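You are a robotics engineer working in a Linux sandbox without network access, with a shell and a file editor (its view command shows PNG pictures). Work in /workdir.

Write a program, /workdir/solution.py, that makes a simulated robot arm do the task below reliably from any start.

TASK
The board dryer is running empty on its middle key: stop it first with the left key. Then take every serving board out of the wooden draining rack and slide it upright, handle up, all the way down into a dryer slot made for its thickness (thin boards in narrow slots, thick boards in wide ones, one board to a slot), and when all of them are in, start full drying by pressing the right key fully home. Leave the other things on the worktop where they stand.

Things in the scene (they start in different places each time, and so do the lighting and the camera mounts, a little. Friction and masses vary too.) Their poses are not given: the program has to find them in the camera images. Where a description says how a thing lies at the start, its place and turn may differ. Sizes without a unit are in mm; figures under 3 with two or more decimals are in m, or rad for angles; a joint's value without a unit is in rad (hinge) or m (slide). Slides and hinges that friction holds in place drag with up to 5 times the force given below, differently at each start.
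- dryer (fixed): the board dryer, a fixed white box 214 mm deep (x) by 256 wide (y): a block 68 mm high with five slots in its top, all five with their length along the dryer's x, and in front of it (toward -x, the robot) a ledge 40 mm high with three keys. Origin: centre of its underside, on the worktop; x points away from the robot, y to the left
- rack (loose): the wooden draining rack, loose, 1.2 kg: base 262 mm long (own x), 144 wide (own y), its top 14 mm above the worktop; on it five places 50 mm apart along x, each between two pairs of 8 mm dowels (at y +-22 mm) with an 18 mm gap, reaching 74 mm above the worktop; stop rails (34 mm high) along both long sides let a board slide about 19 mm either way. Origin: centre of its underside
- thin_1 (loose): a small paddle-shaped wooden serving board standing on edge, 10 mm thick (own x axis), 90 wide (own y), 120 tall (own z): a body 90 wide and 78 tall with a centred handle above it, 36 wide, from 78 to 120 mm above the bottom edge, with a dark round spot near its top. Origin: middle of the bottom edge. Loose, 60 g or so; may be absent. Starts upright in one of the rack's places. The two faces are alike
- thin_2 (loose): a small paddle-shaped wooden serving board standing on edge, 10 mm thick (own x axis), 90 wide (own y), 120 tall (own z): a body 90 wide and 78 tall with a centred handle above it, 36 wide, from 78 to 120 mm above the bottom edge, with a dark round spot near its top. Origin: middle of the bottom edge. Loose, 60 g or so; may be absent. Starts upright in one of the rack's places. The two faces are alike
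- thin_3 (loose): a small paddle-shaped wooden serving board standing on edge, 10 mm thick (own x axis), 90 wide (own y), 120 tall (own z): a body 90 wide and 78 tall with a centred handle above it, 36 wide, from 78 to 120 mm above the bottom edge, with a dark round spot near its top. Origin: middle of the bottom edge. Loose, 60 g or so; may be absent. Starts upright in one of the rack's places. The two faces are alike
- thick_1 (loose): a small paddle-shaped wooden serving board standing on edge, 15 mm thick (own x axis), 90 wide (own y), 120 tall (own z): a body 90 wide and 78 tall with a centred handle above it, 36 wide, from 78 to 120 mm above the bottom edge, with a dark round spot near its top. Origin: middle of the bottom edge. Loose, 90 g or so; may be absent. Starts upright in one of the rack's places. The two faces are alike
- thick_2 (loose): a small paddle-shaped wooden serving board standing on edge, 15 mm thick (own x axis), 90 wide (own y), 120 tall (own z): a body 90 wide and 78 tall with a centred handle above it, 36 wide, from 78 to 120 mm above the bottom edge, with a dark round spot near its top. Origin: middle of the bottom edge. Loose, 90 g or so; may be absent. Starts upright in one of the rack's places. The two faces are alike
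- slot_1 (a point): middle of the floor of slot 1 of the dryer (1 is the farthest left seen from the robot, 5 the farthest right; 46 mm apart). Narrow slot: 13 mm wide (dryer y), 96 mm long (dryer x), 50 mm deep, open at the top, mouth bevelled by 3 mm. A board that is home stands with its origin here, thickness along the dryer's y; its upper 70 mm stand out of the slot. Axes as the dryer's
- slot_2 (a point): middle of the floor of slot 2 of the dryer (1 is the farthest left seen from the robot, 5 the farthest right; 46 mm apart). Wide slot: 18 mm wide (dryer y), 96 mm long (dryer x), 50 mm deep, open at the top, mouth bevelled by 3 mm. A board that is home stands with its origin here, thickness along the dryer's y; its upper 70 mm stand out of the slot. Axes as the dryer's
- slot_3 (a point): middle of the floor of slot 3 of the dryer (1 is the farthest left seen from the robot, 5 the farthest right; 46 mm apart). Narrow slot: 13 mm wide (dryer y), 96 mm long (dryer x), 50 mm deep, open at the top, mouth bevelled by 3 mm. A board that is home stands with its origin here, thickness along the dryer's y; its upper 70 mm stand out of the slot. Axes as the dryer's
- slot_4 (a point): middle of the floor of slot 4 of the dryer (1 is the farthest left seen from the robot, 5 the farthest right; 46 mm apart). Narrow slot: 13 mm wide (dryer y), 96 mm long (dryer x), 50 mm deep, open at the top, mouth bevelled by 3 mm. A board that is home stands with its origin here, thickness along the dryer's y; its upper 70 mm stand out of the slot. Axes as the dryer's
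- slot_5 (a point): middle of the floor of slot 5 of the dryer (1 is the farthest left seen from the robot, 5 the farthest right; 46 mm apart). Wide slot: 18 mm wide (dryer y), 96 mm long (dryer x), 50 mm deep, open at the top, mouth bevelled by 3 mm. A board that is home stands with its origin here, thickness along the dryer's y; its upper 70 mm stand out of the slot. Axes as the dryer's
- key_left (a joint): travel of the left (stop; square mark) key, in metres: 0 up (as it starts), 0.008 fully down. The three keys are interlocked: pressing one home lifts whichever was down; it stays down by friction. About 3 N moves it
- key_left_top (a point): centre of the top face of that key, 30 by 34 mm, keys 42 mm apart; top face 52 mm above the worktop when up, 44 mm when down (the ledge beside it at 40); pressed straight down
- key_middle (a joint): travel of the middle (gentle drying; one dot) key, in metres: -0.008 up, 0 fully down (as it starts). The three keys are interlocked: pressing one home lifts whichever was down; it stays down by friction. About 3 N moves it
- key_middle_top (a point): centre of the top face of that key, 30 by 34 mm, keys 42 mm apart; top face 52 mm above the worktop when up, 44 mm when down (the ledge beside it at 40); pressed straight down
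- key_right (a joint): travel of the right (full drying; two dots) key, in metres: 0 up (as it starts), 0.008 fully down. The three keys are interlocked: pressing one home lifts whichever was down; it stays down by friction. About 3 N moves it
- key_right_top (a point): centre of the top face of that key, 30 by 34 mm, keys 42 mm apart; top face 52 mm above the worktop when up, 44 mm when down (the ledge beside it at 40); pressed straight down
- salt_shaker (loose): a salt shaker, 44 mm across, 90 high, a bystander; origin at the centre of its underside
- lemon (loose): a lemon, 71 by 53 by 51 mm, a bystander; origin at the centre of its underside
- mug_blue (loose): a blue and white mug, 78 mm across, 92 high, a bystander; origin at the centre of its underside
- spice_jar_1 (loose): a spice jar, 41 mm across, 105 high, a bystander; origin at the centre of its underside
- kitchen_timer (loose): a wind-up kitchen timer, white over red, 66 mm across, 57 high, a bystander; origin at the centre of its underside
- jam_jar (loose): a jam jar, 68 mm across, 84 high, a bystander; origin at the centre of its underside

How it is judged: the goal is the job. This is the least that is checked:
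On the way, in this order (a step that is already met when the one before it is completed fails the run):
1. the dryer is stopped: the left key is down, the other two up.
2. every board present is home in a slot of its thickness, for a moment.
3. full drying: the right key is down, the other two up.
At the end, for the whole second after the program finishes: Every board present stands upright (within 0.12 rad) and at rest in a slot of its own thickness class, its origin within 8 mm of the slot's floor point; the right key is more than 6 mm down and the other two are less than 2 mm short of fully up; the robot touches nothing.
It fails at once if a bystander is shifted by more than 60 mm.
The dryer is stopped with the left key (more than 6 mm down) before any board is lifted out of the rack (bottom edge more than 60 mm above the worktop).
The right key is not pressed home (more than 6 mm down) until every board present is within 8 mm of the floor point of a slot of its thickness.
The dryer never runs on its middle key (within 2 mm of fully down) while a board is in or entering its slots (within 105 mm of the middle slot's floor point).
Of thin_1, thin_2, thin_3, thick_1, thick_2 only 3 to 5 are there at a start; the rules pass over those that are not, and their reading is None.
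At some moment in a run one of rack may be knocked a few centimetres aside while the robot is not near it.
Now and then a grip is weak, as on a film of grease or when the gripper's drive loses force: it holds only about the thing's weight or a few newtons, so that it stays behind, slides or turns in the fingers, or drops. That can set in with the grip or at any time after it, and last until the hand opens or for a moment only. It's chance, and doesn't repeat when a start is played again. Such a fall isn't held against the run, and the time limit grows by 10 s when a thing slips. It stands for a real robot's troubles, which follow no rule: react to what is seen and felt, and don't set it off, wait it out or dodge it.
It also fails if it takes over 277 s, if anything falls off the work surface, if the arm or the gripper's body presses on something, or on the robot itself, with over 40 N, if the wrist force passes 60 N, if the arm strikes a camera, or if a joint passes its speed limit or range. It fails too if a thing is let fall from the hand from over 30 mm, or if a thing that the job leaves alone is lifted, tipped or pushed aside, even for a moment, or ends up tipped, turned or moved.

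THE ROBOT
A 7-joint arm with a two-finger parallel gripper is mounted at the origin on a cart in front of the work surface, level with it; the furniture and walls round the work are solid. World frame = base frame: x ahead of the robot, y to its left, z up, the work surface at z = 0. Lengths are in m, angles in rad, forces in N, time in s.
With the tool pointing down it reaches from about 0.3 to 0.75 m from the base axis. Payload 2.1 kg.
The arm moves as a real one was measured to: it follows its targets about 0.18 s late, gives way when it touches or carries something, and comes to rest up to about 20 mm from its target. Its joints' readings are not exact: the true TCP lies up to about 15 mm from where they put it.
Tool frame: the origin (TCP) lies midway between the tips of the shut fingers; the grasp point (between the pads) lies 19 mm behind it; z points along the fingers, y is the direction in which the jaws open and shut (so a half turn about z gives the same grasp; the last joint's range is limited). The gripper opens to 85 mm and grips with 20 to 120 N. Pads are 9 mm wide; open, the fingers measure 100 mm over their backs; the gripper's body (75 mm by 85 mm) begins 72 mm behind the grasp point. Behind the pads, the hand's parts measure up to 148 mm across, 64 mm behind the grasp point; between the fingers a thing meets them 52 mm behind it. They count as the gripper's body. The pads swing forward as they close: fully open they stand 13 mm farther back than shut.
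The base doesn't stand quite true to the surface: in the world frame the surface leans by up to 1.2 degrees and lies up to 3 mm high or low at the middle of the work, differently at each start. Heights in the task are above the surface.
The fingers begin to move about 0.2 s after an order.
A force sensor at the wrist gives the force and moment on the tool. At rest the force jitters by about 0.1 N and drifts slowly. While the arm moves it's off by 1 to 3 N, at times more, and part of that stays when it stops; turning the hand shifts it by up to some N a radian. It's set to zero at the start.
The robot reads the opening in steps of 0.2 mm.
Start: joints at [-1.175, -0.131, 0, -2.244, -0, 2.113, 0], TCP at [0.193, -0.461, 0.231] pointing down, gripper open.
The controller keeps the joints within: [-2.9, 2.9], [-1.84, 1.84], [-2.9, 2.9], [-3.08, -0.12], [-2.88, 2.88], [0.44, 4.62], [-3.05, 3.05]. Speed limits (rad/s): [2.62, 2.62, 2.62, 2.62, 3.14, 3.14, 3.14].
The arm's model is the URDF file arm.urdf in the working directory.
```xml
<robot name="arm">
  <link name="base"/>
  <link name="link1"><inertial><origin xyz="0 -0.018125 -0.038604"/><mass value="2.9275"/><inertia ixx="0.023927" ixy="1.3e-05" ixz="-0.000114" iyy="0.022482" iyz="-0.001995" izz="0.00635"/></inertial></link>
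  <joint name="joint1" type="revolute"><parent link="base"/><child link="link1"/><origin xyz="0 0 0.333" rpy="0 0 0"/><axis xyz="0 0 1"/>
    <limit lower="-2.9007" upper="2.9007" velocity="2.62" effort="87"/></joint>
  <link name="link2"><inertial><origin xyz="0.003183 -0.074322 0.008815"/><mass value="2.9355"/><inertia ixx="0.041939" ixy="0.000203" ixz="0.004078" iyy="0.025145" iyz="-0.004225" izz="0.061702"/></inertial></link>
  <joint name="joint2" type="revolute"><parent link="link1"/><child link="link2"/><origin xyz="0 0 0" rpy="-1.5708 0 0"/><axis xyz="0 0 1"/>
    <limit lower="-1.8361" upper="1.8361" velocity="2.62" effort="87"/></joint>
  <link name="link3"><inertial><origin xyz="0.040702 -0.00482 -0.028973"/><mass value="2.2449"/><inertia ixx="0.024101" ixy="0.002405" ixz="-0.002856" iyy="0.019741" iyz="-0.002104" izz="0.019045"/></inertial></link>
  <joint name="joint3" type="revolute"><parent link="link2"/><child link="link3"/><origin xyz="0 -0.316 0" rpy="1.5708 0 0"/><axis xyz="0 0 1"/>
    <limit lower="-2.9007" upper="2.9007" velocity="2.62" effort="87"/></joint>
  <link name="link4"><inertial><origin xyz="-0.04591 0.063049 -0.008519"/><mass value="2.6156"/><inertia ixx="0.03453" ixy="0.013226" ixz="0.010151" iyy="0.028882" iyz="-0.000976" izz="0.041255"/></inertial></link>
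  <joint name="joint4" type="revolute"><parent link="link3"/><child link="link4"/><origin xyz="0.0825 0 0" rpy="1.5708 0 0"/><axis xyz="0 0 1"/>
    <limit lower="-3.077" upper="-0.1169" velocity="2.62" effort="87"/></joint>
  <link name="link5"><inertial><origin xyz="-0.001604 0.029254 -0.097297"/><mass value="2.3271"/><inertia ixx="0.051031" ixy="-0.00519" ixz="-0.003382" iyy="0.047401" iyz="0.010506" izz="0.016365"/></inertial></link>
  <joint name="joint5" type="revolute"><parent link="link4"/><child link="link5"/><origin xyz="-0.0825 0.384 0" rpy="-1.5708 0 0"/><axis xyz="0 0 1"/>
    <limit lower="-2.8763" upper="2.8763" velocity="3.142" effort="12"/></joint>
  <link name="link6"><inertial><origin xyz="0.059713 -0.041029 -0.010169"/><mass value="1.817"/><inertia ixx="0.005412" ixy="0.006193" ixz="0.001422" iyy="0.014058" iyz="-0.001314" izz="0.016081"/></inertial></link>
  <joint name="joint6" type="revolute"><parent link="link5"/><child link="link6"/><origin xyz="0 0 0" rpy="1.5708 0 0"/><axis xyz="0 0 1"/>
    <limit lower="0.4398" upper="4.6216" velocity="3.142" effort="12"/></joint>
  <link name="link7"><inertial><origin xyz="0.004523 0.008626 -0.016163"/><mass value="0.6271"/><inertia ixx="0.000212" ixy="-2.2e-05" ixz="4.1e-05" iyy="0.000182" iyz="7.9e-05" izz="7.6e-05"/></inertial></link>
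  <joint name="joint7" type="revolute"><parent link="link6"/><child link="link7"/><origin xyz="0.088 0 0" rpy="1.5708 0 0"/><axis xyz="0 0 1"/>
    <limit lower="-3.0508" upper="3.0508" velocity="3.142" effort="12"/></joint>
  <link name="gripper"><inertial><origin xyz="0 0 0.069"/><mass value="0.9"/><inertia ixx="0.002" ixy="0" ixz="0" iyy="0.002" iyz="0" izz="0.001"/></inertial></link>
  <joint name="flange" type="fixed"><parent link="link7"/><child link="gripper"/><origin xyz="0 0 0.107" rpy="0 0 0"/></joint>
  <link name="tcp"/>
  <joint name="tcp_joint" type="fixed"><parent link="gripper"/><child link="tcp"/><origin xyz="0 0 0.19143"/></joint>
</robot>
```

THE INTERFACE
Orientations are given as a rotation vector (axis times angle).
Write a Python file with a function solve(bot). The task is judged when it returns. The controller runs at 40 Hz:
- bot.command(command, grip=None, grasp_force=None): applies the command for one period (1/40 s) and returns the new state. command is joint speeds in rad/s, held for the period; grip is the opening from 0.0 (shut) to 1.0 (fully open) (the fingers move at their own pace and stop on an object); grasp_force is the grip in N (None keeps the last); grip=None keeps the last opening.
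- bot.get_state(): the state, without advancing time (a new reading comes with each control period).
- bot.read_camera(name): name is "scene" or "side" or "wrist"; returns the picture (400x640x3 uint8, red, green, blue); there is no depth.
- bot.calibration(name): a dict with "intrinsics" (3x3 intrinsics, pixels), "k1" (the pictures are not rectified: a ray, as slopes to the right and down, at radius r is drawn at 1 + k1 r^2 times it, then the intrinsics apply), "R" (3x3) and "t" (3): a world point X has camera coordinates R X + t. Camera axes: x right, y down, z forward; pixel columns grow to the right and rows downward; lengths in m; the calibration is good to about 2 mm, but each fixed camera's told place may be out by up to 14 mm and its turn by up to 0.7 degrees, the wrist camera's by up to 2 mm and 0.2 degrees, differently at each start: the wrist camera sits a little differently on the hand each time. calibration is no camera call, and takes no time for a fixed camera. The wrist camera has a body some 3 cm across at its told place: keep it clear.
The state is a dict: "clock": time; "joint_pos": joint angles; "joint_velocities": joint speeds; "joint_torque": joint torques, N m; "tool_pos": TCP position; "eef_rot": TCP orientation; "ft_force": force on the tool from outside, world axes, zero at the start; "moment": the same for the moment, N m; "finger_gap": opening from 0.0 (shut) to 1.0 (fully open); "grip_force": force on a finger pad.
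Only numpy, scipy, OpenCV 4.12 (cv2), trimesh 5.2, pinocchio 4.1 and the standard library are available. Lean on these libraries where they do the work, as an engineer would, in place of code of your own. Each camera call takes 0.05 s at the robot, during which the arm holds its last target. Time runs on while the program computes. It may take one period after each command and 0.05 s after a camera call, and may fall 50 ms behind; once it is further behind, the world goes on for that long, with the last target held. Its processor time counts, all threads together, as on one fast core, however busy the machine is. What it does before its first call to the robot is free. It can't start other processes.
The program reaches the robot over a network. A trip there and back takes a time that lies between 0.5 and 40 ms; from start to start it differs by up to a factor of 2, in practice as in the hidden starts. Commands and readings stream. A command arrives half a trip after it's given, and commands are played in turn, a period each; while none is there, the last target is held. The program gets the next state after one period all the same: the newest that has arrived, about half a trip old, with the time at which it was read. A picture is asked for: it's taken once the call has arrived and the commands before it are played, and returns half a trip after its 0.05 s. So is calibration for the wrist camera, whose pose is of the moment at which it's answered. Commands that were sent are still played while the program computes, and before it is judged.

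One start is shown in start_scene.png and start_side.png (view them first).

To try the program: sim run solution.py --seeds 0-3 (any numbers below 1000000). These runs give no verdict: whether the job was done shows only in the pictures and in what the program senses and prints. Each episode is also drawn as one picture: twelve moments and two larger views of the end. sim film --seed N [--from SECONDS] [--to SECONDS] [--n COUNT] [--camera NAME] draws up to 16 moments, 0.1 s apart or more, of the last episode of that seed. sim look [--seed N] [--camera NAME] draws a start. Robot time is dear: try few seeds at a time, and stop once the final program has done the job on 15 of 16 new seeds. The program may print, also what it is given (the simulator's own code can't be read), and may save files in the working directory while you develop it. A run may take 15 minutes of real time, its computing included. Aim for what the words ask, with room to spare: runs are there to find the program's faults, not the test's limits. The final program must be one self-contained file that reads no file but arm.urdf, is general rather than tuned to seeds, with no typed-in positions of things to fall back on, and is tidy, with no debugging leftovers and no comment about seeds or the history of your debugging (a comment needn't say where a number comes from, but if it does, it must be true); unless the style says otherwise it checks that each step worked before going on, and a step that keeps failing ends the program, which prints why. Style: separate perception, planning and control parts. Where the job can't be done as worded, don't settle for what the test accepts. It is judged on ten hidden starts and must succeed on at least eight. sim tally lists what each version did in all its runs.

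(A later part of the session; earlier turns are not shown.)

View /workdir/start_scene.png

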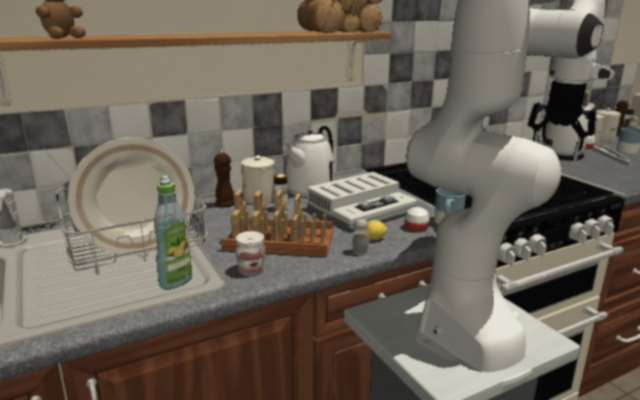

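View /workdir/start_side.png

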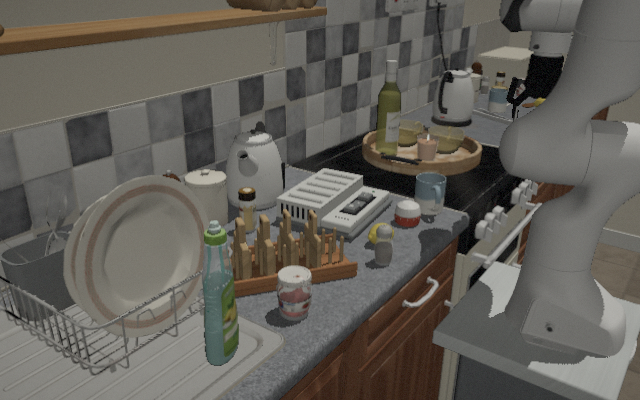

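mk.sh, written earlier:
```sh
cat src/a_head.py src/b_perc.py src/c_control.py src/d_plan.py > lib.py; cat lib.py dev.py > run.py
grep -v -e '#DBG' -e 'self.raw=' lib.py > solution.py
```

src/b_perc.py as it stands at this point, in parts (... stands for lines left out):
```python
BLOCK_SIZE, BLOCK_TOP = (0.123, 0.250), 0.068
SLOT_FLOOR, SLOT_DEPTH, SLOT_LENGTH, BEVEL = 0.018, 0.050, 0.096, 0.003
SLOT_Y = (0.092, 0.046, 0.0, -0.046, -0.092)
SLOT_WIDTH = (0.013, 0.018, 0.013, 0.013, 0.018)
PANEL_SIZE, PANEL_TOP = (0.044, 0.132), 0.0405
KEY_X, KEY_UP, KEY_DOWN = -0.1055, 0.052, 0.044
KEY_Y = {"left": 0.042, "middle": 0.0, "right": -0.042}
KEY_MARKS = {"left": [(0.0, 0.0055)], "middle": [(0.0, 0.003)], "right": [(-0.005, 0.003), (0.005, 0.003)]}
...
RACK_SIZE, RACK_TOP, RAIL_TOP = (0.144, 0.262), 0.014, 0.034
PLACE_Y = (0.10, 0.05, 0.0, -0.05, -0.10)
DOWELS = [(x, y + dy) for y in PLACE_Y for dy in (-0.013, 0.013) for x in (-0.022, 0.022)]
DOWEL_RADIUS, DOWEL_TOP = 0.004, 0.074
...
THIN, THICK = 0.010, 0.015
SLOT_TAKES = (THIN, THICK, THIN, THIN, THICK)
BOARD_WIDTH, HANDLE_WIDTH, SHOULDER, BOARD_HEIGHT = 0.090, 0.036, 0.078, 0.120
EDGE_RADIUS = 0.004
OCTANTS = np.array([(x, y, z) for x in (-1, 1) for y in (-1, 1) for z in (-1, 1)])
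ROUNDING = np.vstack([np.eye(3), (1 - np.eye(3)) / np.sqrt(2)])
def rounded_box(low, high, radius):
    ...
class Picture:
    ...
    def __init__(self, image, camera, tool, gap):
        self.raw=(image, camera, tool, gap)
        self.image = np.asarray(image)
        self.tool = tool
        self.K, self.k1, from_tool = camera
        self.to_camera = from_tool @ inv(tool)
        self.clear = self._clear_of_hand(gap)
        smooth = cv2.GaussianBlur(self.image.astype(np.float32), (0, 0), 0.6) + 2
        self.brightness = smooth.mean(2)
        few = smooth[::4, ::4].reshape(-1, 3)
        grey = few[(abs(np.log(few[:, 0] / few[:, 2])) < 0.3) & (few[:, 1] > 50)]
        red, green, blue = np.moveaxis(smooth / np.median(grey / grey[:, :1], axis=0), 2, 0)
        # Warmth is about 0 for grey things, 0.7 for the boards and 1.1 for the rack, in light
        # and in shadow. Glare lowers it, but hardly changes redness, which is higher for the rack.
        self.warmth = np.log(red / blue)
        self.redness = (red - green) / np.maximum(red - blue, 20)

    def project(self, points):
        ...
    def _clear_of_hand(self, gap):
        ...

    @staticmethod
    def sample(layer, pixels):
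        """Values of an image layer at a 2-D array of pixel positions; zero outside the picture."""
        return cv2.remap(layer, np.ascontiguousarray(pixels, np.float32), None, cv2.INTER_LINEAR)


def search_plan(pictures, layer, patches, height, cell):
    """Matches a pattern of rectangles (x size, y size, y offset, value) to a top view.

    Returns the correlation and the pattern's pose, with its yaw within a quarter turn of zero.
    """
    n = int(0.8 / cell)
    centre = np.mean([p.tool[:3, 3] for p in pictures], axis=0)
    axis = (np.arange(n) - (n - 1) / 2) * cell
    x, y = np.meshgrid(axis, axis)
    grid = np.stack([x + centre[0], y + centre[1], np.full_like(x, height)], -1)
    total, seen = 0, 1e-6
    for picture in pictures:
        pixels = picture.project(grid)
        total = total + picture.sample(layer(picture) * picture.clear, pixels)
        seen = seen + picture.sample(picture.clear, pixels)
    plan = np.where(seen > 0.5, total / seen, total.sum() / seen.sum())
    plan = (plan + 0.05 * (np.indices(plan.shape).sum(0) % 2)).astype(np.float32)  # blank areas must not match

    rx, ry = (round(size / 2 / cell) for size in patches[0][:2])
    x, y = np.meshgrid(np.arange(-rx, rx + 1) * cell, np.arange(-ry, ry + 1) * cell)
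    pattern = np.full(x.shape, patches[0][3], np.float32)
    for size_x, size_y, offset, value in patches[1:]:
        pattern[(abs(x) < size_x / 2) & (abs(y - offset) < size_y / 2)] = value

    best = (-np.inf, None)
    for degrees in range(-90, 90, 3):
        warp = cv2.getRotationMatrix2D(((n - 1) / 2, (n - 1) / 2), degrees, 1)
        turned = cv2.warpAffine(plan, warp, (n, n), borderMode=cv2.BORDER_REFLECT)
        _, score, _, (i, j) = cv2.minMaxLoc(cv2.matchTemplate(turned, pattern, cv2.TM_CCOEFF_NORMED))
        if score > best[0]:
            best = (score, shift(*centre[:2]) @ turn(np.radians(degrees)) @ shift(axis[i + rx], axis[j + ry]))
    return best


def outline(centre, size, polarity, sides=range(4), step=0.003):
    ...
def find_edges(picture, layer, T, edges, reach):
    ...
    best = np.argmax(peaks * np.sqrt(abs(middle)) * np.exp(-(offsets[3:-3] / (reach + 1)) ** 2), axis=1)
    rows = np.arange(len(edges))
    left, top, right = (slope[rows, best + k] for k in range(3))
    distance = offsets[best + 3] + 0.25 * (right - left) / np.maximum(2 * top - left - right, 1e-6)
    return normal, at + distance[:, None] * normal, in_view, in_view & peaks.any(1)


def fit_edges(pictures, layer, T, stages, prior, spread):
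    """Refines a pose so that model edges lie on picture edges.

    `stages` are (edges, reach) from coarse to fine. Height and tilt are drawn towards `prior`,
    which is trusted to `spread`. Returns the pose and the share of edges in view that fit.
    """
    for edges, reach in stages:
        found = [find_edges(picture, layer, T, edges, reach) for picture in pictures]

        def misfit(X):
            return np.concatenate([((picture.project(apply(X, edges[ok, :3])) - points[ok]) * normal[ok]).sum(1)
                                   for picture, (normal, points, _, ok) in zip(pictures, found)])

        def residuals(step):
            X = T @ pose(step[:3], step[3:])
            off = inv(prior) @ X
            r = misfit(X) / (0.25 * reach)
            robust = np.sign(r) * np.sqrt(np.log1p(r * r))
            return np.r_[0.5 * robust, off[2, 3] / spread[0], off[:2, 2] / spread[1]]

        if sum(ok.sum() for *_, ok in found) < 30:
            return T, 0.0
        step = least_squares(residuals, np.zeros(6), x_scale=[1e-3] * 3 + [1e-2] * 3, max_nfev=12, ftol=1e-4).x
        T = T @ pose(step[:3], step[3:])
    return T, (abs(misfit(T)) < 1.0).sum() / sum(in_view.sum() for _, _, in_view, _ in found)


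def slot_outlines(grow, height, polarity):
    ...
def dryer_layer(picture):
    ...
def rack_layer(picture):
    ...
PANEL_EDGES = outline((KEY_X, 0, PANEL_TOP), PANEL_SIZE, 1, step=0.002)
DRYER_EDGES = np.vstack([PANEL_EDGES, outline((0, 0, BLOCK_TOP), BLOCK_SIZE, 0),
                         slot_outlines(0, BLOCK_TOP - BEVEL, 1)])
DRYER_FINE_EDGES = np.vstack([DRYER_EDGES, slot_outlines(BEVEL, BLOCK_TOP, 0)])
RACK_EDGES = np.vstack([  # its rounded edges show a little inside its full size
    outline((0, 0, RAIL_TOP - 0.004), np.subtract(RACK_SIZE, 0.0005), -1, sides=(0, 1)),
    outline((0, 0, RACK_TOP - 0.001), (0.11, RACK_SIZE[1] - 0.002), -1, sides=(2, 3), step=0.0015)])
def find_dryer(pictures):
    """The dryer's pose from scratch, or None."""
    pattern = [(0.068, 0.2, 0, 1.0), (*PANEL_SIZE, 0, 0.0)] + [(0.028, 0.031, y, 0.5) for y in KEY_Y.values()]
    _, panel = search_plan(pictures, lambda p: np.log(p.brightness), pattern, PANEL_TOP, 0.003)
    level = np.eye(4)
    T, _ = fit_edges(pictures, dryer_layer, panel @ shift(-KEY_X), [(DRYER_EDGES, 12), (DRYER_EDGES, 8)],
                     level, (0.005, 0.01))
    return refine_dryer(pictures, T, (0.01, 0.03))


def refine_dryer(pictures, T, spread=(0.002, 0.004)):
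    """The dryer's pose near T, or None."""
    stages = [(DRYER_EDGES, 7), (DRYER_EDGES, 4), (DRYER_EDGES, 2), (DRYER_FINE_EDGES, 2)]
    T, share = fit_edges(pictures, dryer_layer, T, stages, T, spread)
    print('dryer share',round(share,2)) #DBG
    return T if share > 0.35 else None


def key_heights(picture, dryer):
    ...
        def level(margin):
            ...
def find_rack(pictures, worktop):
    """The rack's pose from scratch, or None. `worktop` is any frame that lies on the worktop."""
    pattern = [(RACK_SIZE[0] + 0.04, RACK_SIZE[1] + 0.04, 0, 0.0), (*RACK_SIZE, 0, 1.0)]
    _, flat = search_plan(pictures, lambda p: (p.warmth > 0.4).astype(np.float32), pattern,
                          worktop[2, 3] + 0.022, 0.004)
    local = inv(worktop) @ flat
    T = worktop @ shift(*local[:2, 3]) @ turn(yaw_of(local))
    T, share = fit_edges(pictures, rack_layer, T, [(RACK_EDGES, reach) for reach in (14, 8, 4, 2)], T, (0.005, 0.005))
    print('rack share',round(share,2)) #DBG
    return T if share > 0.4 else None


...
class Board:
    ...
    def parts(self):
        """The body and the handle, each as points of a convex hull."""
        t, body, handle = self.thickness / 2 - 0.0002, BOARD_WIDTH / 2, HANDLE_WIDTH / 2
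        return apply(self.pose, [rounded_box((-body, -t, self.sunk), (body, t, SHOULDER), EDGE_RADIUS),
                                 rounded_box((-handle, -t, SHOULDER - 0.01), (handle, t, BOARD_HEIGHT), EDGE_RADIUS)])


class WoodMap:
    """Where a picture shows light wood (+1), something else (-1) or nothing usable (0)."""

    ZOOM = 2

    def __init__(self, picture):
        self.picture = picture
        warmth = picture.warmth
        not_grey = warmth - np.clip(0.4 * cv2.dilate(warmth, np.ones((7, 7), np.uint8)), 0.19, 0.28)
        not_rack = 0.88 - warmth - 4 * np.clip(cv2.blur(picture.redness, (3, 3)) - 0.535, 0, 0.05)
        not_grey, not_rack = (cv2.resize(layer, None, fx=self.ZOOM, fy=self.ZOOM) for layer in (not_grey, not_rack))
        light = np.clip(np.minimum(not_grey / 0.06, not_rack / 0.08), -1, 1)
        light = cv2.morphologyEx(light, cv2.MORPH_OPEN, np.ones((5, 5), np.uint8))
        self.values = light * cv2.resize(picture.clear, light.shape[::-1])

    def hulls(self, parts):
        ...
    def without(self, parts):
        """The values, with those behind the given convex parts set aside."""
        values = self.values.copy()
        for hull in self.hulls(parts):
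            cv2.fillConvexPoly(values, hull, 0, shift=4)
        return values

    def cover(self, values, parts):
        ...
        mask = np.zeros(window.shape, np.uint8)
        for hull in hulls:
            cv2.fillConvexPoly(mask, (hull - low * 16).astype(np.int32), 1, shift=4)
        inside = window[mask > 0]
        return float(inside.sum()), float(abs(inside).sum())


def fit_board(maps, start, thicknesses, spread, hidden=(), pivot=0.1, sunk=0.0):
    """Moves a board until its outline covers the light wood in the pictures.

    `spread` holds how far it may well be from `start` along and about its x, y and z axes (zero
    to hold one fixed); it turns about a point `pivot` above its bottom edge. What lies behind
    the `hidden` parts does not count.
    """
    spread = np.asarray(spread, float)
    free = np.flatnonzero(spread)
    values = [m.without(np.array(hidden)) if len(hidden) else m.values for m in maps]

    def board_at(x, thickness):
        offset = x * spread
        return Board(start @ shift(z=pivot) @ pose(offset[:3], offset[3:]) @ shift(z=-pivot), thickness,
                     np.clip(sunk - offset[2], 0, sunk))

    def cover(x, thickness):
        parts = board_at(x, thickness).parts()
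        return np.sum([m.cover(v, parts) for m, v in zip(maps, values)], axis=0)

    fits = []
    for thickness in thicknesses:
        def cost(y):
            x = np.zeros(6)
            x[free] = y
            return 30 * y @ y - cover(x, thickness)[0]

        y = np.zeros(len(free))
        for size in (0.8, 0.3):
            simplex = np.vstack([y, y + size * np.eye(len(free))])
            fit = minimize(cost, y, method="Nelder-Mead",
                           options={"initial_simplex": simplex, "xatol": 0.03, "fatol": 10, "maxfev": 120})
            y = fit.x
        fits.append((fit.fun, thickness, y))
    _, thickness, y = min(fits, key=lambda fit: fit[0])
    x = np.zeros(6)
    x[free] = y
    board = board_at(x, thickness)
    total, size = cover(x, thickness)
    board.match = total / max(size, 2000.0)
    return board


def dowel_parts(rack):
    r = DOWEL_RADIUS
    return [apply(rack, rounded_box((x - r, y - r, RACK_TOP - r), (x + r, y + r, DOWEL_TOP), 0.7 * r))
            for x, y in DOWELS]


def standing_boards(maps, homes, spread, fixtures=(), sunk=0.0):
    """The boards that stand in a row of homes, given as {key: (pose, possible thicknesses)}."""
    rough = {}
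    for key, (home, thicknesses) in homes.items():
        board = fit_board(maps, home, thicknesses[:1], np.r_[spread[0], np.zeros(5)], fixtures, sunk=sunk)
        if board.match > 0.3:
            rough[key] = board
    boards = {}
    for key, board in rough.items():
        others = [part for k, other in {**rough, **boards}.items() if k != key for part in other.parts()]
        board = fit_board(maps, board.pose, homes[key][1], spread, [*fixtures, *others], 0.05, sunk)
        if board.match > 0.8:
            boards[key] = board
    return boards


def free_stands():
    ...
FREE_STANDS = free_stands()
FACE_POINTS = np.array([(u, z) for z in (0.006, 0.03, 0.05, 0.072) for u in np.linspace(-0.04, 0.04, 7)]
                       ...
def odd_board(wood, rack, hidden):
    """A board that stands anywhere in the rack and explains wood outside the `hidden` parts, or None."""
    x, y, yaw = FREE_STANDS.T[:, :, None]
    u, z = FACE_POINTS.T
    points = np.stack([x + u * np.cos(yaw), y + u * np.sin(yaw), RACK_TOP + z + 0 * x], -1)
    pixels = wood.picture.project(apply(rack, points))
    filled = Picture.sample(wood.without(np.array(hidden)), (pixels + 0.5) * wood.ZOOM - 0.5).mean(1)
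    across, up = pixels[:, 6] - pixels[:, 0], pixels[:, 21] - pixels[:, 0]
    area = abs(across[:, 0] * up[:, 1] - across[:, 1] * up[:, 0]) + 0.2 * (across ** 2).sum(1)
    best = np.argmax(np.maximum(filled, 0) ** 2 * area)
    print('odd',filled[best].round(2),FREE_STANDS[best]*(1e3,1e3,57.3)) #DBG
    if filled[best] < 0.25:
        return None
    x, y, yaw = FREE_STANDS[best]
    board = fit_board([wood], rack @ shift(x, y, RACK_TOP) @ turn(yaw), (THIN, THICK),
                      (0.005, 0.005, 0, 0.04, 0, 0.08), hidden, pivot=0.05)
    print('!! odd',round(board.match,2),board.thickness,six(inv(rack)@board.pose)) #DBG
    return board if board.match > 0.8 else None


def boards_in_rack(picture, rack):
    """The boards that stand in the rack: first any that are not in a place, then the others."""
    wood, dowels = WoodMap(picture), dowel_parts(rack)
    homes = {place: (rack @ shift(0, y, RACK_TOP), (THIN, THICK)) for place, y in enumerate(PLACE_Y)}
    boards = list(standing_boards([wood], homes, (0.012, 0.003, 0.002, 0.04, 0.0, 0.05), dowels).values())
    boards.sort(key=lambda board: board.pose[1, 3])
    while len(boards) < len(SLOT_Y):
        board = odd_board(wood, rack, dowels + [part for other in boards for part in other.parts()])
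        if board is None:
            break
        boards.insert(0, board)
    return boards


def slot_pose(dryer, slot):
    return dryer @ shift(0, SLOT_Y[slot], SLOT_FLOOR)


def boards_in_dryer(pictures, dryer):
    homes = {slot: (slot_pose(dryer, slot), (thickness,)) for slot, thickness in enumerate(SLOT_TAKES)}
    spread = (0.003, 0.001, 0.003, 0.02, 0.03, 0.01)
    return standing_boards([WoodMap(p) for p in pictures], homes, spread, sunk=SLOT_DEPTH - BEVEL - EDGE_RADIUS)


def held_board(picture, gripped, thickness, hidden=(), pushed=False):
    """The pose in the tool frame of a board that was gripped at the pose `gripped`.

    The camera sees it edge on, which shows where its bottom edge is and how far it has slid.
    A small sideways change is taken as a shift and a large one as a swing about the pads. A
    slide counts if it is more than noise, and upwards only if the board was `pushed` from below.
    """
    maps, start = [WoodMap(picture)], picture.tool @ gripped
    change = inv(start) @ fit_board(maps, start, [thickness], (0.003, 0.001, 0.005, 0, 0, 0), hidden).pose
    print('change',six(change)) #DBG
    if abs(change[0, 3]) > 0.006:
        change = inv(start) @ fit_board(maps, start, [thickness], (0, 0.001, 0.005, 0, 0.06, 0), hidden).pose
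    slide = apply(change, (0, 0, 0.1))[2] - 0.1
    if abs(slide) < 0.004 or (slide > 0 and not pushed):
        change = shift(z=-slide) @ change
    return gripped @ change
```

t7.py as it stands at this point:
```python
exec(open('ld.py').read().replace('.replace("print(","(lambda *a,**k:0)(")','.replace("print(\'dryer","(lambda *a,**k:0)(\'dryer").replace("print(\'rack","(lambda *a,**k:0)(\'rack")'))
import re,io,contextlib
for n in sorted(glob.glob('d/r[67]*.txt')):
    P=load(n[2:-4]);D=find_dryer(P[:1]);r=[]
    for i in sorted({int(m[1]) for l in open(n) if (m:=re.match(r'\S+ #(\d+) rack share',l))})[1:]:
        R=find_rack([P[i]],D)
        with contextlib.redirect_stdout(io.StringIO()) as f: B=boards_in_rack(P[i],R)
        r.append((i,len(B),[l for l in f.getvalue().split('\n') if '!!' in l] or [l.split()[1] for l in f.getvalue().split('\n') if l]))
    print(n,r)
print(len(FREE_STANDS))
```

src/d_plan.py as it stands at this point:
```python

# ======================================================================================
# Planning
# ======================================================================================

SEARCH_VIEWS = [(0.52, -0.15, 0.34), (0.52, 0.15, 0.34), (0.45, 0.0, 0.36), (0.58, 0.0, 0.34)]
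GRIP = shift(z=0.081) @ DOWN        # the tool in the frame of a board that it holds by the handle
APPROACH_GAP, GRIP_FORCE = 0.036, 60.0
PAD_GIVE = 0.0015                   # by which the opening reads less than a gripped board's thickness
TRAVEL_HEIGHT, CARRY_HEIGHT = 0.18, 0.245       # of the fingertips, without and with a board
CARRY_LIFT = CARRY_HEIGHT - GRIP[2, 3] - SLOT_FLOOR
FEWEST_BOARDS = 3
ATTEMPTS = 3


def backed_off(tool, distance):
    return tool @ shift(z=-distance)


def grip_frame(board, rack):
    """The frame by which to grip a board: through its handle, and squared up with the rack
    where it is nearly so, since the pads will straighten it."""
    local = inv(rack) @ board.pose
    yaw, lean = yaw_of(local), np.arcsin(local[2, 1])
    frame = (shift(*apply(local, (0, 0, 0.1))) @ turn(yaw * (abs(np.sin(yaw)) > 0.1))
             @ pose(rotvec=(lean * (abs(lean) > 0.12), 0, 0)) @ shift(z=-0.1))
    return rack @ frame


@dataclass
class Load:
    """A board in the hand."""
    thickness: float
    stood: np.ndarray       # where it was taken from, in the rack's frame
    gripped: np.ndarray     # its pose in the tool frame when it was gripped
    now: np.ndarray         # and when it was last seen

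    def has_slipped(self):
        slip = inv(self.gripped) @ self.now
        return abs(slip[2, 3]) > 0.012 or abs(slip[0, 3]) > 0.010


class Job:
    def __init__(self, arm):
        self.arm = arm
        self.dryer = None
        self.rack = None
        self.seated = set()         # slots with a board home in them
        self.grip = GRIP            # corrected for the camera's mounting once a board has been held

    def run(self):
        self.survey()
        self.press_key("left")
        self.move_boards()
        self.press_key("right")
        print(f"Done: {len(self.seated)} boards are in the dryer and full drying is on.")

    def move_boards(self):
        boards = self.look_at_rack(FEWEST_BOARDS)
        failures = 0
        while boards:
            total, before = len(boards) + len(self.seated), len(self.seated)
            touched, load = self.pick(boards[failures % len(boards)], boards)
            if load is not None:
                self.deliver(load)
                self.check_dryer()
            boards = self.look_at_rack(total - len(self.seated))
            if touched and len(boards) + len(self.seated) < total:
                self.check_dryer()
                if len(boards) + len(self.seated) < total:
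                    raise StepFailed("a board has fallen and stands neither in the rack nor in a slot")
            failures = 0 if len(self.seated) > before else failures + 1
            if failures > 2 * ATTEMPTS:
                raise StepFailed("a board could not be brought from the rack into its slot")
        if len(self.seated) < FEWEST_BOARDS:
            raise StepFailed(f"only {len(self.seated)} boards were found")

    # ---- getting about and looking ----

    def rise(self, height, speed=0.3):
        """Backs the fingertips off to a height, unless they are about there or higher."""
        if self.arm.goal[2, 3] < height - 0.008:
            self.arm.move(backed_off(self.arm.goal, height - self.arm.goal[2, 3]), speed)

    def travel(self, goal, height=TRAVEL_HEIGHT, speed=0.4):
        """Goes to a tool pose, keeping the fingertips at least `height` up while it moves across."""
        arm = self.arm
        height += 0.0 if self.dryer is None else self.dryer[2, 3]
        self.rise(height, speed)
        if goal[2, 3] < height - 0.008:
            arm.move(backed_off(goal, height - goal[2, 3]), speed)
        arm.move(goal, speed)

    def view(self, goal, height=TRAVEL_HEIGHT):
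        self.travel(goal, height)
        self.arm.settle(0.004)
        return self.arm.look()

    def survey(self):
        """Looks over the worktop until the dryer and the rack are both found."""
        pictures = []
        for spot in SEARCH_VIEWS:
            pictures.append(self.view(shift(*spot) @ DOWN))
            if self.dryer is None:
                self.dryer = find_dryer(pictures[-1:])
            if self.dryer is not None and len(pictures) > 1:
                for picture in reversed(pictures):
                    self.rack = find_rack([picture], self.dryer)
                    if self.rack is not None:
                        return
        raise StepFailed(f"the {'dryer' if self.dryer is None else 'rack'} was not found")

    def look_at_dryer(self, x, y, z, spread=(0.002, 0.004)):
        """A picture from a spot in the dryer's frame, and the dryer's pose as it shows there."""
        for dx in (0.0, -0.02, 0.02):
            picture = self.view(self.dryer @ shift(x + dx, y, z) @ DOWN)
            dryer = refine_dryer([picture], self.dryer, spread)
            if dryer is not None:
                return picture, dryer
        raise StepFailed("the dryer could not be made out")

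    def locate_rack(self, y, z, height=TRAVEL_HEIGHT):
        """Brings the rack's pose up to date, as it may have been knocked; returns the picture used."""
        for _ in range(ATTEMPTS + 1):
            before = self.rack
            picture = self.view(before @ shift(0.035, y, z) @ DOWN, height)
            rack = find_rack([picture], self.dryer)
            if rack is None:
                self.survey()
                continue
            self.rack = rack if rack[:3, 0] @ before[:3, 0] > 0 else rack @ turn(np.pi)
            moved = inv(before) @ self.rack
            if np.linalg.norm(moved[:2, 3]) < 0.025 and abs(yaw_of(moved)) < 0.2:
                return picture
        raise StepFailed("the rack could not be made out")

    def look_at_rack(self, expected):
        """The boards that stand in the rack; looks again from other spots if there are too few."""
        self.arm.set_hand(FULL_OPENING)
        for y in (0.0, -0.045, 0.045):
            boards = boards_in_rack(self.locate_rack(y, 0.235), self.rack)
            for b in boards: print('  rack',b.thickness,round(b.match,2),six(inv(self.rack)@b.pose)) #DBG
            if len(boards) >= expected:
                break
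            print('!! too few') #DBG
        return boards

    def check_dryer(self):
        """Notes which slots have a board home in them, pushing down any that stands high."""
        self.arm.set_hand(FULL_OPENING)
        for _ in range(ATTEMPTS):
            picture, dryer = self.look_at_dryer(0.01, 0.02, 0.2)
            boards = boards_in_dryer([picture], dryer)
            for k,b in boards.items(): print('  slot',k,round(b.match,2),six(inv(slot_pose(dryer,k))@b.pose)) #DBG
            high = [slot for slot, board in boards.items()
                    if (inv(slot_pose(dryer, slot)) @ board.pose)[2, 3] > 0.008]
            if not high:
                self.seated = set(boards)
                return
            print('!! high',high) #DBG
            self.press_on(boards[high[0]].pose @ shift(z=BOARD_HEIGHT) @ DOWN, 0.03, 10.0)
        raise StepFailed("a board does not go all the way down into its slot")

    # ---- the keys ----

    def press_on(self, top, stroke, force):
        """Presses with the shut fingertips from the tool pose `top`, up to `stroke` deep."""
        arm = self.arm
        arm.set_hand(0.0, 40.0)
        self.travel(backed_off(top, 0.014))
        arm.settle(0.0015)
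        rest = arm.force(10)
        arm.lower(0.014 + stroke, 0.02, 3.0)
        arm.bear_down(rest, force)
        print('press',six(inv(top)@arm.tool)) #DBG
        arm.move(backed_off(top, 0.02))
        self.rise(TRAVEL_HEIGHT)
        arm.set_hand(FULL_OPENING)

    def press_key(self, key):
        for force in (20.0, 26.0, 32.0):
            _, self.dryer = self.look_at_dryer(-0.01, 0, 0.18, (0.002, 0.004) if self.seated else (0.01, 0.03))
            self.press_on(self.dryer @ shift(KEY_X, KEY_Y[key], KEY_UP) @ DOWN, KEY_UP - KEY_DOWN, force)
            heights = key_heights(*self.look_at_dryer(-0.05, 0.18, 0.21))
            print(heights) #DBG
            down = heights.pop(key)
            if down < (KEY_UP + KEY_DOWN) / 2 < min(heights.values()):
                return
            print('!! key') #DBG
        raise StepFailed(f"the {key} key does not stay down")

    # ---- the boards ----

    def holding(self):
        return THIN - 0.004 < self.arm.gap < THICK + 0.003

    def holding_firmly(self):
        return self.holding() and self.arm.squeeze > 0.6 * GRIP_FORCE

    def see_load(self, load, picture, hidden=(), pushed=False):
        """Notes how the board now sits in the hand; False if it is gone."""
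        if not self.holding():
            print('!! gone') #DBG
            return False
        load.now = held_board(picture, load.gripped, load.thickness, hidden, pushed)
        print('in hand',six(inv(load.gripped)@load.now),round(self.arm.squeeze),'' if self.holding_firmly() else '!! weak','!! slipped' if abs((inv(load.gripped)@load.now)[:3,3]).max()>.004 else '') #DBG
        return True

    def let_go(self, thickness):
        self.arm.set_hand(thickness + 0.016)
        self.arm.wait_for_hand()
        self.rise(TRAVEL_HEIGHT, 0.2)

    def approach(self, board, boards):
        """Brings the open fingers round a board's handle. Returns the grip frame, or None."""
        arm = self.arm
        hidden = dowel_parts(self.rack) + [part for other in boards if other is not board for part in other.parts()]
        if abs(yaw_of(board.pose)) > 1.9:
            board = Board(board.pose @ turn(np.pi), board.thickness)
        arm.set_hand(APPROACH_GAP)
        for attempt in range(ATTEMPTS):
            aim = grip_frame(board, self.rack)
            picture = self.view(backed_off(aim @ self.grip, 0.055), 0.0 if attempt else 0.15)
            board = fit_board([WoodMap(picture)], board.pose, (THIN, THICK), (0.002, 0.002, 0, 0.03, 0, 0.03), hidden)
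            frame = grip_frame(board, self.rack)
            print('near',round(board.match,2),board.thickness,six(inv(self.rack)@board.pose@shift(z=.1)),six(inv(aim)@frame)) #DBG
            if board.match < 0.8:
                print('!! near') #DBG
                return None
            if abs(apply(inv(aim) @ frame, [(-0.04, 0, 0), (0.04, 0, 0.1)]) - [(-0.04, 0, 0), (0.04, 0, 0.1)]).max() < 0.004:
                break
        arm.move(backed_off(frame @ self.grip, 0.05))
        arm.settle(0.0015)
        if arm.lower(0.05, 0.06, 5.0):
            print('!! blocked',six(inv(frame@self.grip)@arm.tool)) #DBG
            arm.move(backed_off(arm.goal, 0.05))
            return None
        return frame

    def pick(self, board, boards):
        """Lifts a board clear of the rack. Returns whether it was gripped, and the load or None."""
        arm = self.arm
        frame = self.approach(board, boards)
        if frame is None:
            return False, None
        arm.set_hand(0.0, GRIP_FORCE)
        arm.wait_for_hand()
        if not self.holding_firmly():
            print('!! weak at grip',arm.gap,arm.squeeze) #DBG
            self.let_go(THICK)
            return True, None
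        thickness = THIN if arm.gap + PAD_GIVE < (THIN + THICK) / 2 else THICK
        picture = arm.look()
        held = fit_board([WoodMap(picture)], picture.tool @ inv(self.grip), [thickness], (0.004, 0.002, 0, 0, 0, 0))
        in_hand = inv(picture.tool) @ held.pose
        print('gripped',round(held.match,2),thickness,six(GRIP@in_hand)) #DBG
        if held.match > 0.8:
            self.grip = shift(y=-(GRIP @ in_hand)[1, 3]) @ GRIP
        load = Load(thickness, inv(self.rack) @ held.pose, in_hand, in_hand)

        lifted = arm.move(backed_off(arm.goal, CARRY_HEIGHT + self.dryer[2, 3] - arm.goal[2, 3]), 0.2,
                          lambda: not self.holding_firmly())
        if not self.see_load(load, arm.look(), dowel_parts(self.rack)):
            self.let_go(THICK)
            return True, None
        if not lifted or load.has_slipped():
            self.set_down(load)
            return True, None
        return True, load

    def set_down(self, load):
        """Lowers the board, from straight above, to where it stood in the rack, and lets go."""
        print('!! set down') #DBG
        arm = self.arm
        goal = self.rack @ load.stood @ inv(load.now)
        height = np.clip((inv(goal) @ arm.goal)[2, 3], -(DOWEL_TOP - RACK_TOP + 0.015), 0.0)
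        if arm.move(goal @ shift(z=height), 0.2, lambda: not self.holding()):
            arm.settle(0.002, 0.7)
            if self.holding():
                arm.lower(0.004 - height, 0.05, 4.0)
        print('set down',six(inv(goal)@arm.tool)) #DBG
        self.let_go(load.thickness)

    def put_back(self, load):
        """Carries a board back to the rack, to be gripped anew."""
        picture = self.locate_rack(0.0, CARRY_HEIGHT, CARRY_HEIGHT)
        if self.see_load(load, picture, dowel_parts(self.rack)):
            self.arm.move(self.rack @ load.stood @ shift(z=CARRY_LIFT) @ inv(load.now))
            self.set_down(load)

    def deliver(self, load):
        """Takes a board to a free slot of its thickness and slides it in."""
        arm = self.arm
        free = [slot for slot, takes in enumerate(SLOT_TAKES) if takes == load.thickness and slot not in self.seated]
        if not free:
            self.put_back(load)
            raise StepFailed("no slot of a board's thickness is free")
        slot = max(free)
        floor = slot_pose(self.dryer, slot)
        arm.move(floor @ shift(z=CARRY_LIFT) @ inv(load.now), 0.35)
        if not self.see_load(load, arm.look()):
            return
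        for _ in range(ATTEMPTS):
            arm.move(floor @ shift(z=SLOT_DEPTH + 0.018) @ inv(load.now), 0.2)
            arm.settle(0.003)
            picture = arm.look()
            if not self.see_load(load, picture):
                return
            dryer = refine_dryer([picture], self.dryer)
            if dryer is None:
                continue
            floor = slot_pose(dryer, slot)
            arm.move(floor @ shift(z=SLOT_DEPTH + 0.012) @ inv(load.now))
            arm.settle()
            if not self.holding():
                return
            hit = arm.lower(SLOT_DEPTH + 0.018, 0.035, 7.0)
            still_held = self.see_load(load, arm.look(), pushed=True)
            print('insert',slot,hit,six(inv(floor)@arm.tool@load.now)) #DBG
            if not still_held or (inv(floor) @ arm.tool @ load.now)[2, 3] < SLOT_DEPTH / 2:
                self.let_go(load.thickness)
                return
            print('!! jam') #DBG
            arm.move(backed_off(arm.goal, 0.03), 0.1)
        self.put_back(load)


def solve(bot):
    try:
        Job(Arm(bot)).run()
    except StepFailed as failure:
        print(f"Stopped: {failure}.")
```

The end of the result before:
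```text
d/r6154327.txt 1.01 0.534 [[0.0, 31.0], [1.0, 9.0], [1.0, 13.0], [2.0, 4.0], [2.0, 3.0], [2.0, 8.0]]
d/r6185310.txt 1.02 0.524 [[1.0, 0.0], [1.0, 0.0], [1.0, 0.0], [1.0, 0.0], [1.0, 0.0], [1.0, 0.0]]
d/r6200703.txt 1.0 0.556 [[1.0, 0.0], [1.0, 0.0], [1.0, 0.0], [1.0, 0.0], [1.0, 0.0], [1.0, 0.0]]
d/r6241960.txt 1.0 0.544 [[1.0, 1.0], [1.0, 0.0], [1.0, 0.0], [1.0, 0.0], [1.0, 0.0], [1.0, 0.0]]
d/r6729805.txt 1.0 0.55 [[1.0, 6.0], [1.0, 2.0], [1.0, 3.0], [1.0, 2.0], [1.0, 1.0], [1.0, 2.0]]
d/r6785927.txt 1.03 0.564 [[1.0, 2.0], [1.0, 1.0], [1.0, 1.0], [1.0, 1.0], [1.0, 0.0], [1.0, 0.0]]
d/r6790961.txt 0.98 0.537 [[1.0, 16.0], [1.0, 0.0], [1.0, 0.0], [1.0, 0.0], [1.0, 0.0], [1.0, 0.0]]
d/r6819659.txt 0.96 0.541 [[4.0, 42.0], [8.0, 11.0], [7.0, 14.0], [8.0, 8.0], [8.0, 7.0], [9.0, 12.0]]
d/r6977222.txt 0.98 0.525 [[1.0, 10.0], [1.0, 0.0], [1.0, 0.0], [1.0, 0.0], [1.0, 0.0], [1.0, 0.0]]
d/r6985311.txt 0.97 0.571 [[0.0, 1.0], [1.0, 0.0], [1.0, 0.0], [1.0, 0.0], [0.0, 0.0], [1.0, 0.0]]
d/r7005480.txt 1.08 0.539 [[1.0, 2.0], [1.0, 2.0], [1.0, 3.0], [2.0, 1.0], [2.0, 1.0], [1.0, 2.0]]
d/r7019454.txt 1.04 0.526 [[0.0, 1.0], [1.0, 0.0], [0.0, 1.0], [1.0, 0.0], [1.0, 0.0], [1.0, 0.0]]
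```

```bash
cd /workdir; python - <<'E'
s=open('src/b_perc.py').read()
def rep(a,b):
    global s
    assert a in s,a
    s=s.replace(a,b)
rep('''class WoodMap:
    """Where a picture shows light wood (+1), something else (-1) or nothing usable (0)."""
''','''def rack_colour(picture, rack):
    """The warmth and redness of the rack's base, most of which shows between the boards."""
    x, y = np.meshgrid(np.linspace(-0.06, 0.06, 20), np.linspace(-0.12, 0.12, 40))
    pixels = picture.project(apply(rack, np.stack([x, y, np.full_like(x, RACK_TOP)], -1)))
    return [np.percentile(picture.sample(layer, pixels), 75) for layer in (picture.warmth, picture.redness)]


class WoodMap:
    """Where a picture shows light wood (+1), something else (-1) or nothing usable (0)."""
''')
rep("    def __init__(self, picture):\n","    def __init__(self, picture, rack_warmth, rack_redness):\n")
rep("not_rack = 0.88 - warmth - 4 * np.clip(cv2.blur(picture.redness, (3, 3)) - 0.535, 0, 0.05)","not_rack = 0.86 * rack_warmth - warmth - 5 * np.clip(picture.redness - rack_redness + 0.03, 0, 0.05)")
rep("self.redness = (red - green) / np.maximum(red - blue, 20)","self.redness = cv2.blur((red - green) / np.maximum(red - blue, 20), (3, 3))")
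rep("def fit_board(maps,","def fit_board(wood,")
rep("the light wood in the pictures.","the light wood in the picture.")
rep("    values = [m.without(np.array(hidden)) if len(hidden) else m.values for m in maps]\n","    values = wood.without(hidden)\n")
rep("        for hull in self.hulls(parts):\n            cv2.fillConvexPoly(values","        for hull in self.hulls(np.array(parts)) if len(parts) else ():\n            cv2.fillConvexPoly(values")
rep("wood.without(np.array(hidden))","wood.without(hidden)")
a=s.index("    def board_at(x");b=s.index("def dowel_parts")
s=s[:a]+'''    def board_at(x, thickness):
        offset = np.zeros(6)
        offset[free] = x * spread[free]
        return Board(start @ shift(z=pivot) @ pose(offset[:3], offset[3:]) @ shift(z=-pivot), thickness,
                     np.clip(sunk - offset[2], 0, sunk))

    def cost(x, thickness):
        return 30 * x @ x - wood.cover(values, board_at(x, thickness).parts())[0]

    fits = []
    for thickness in thicknesses:
        x = np.zeros(len(free))
        for size in (0.8, 0.3):
            options = {"initial_simplex": np.vstack([x, x + size * np.eye(len(free))]),
                       "xatol": 0.03, "fatol": 10, "maxfev": 120}
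            x = minimize(cost, x, (thickness,), method="Nelder-Mead", options=options).x
        fits.append((cost(x, thickness), board_at(x, thickness)))
    board = min(fits, key=lambda fit: fit[0])[1]
    total, size = wood.cover(values, board.parts())
    board.match = total / max(size, 2000.0)
    return board


'''+s[b:]
s=s.replace("standing_boards(maps,","standing_boards(wood,").replace("fit_board(maps,","fit_board(wood,").replace("fit_board([wood],","fit_board(wood,").replace("standing_boards([wood],","standing_boards(wood,")
rep("def boards_in_rack(picture, rack):","def boards_in_rack(wood, rack):")
rep("wood, dowels = WoodMap(picture), dowel_parts(rack)","dowels = dowel_parts(rack)")
rep("def boards_in_dryer(pictures, dryer):\n",'def boards_in_dryer(wood, dryer):\n    """The boards that stand in the dryer, by slot."""\n')
rep("standing_boards([WoodMap(p) for p in pictures],","standing_boards(wood,")
rep("def held_board(picture,","def held_board(wood,")
rep("maps, start = [WoodMap(picture)], picture.tool @ gripped","start = wood.picture.tool @ gripped")
# single-picture pose finders
rep("def search_plan(pictures, layer,","def search_plan(picture, layer,")
rep("to a top view.","to a layer seen from above.")
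rep("np.mean([p.tool[:3, 3] for p in pictures], axis=0)","picture.tool[:3, 3]")
a=s.index("    total, seen = 0, 1e-6");b=s.index("    plan = (plan + 0.05")
s=s[:a]+'''    pixels = picture.project(grid)
    plan, seen = picture.sample(layer, pixels), picture.sample(picture.clear, pixels) > 0.99
    plan = np.where(seen, plan, plan[seen].mean())
'''+s[b:]
rep("def fit_edges(pictures,","def fit_edges(picture,")
a=s.index("        found = [find_edges");b=s.index("        def residuals")
s=s[:a]+'''        normal, points, in_view, found = find_edges(picture, layer, T, edges, reach)
        if found.sum() < 30:
            return T, 0.0

        def misfit(X):
            return ((picture.project(apply(X, edges[found, :3])) - points[found]) * normal[found]).sum(1)

'''+s[b:]
rep('''        if sum(ok.sum() for *_, ok in found) < 30:
            return T, 0.0
''','')
rep("/ sum(in_view.sum() for _, _, in_view, _ in found)","/ in_view.sum()")
rep("lambda p: np.log(p.brightness)","np.log(picture.brightness)")
rep("lambda p: (p.warmth > 0.4)","(picture.warmth > 0.4)")
for f in ("find_dryer","refine_dryer","find_rack","search_plan","fit_edges"): s=s.replace(f+"(pictures",f+"(picture")
rep("T, stages, prior, spread):","T, stages, spread):")
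rep('''Height and tilt are drawn towards `prior`,
    which is trusted to `spread`. Returns the pose and the share of edges in view that fit.
    """
''','''The starting pose's height and tilt are
    trusted to `spread`. Returns the pose and the share of the edges in view that fit.
    """
    prior = T
''')
rep('''    level = np.eye(4)
    T, _ = fit_edges(picture, dryer_layer, panel @ shift(-KEY_X), [(DRYER_EDGES, 12), (DRYER_EDGES, 8)],
                     level, (0.005, 0.01))
''','''    stages = [(DRYER_EDGES, 12), (DRYER_EDGES, 8)]
    T, _ = fit_edges(picture, dryer_layer, panel @ shift(-KEY_X), stages, (0.005, 0.01))
''')
rep("T, stages, T, spread)","T, stages, spread)")
rep("(14, 8, 4, 2)], T, (","(14, 8, 4, 2)], (")
open('src/b_perc.py','w').write(s)
s=open('src/d_plan.py').read()
s=s.replace("[WoodMap(picture)]","self.wood(picture)").replace("pictures[-1:]","pictures[-1]").replace("boards_in_dryer([picture]","boards_in_dryer(self.wood(picture)").replace("([picture],","(picture,")
rep("boards_in_rack(self.locate_rack(y, 0.235), self.rack)","boards_in_rack(self.wood(picture), self.rack)")
rep("        for y in (0.0, -0.045, 0.045):\n","        for y in (0.0, -0.045, 0.045):\n            picture = self.locate_rack(y, 0.235)\n            self.rack_colour = rack_colour(picture, self.rack)\n")
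rep("held_board(picture,","held_board(self.wood(picture),")
rep("        self.rack = None\n","        self.rack = None\n        self.rack_colour = None\n")
rep("    def survey(self):","    def wood(self, picture):\n        return WoodMap(picture, *self.rack_colour)\n\n    def survey(self):")
open('src/d_plan.py','w').write(s)
E
sh mk.sh; sed -i 's/find_dryer(P\[:1\])/find_dryer(P[0])/; s/find_rack(\[P\[i\]\]/find_rack(P[i]/; s/boards_in_rack(P\[i\],R)/boards_in_rack(WoodMap(P[i],*rack_colour(P[i],R)),R)/' t7.py; python t7.py && sim run run.py --seeds 0,14,15,44 | grep -v drawn
```

```text
d/r6154327.txt [(4, 4, ['-1.0']), (12, 3, ['0.02']), (20, 2, ['-1.0']), (21, 2, ['-1.0']), (31, 1, ['-1.0']), (33, 1, ['-1.0'])]
d/r6185310.txt [(4, 3, ['0.01']), (8, 3, ['0.02']), (16, 2, ['0.01']), (17, 2, ['0.01']), (25, 1, ['0.03']), (33, 0, ['-1.0'])]
d/r6200703.txt [(4, 4, ['0.01']), (12, 3, ['0.01']), (20, 2, ['0.01']), (28, 1, ['0.03']), (29, 1, ['0.02']), (37, 0, ['-1.0'])]
d/r6241960.txt [(4, 5, []), (12, 4, ['-0.95']), (20, 3, ['0.0']), (28, 2, ['-0.99']), (32, 2, ['-0.98']), (40, 1, ['-1.0']), (48, 0, ['-0.99'])]
d/r6729805.txt [(4, 3, ['!! odd 0.98 0.01 [-2.34 33.44 14.   -0.19 -0.   83.39]']), (12, 2, ['!! odd 0.98 0.01 [ 3.35 47.97 14.    0.18 -0.   82.98]']), (13, 2, ['!! odd 0.98 0.01 [ 3.29 47.8  14.    0.44  0.01 82.91]']), (21, 1, ['!! odd 0.98 0.01 [ 3.19 48.12 14.    0.47  0.01 83.01]'])]
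d/r6785927.txt [(4, 4, ['0.03']), (12, 3, ['0.07']), (20, 2, ['0.04']), (28, 1, ['0.03']), (36, 0, ['-1.0'])]
d/r6790961.txt [(4, 4, ['0.01']), (12, 3, ['0.01']), (20, 2, ['0.02']), (28, 1, ['0.0']), (29, 1, ['-0.91']), (37, 0, ['-0.89'])]
d/r6819659.txt [(4, 5, []), (12, 4, ['0.04']), (13, 4, ['0.06']), (21, 3, ['0.02']), (29, 2, ['0.03']), (37, 1, ['0.03']), (45, 0, ['-1.0'])]
d/r6977222.txt [(4, 5, []), (12, 4, ['0.01']), (13, 4, ['0.01']), (21, 3, ['0.01']), (31, 2, ['0.01']), (39, 1, ['0.0']), (47, 0, ['-1.0'])]
d/r6985311.txt [(4, 3, ['0.08']), (12, 2, ['0.04']), (20, 1, ['0.06']), (28, 0, ['-1.0'])]
d/r7005480.txt [(4, 4, ['0.03']), (5, 4, ['0.0']), (13, 3, ['0.02']), (21, 2, ['0.0']), (29, 1, ['-1.0']), (37, 0, ['-1.0'])]
d/r7019454.txt [(4, 4, ['0.02']), (12, 3, ['0.01']), (13, 3, ['0.03']), (21, 2, ['0.0']), (29, 1, ['0.01']), (37, 0, ['-0.71'])]
16396
seed 0: ran (87.35 s, 1.82 s of it while the program computed)
  peaks (forces smoothed over 0.04 s; joint_speed as a share of its limit): {'wrist_N': 21.36, 'joint_speed': 0.56}
  printed:
    d/r7890400
    16.7 #4 !! odd 1.0 0.01 [-48.32 -72.76  14.     0.62  -0.01  82.44]
    85.9 #32 Done: 3 boards are in the dryer and full drying is on.
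seed 14: ran (123.22 s, 2.92 s of it while the program computed)
  peaks (forces smoothed over 0.04 s; joint_speed as a share of its limit): {'wrist_N': 21.43, 'joint_speed': 0.37}
  printed:
    d/r7976561
    25.3 #7 in hand [ 1.58  0.   -4.   -0.    0.   -0.  ] 59  !! slipped
    27.4 #8 in hand [ 2.   -0.09 -4.63  0.    0.   -0.  ] 59  !! slipped
    32.8 #10 in hand [ 2.6   0.   -5.18  0.    0.   -0.  ] 60  !! slipped
    121.7 #47 Done: 5 boards are in the dryer and full drying is on.
seed 15: ran (86.38 s, 1.72 s of it while the program computed)
  peaks (forces smoothed over 0.04 s; joint_speed as a share of its limit): {'wrist_N': 21.46, 'joint_speed': 0.6}
  printed:
    d/r7915611
    18.6 #4 !! odd 0.98 0.01 [-2.38 33.28 14.    0.17  0.   83.17]
    26.9 #8 in hand [ 2.22 -0.18 -4.34  0.    0.   -0.  ] 59  !! slipped
    31.6 #10 in hand [ 2.03 -0.47 -4.33 -0.    0.    0.  ] 60  !! slipped
    84.9 #31 Done: 3 boards are in the dryer and full drying is on.
seed 44: stopped at 214.58 s: the program stopped with an error, or used up its computing time (214.58 s, 6.12 s of it while the program computed)
  peaks (forces smoothed over 0.04 s; joint_speed as a share of its limit): {'wrist_N': 21.28, 'joint_speed': 0.7}
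  printed:
    Traceback (most recent call last):
      File "/workdir/run.py", line 1091, in solve
        n='d/r%07d'%(time.time()*1000%1e7);pickle.dump((LOG,PICS),open(n+'.pkl','wb'));open(n+'.txt','w').write(''.join(TXT))
                                           ~~~~~~~~~~~^^^^^^^^^^^^^^^^^^^^^^^^^^^^^^^^
    OSError: [Errno 27] File too large
4 run
```

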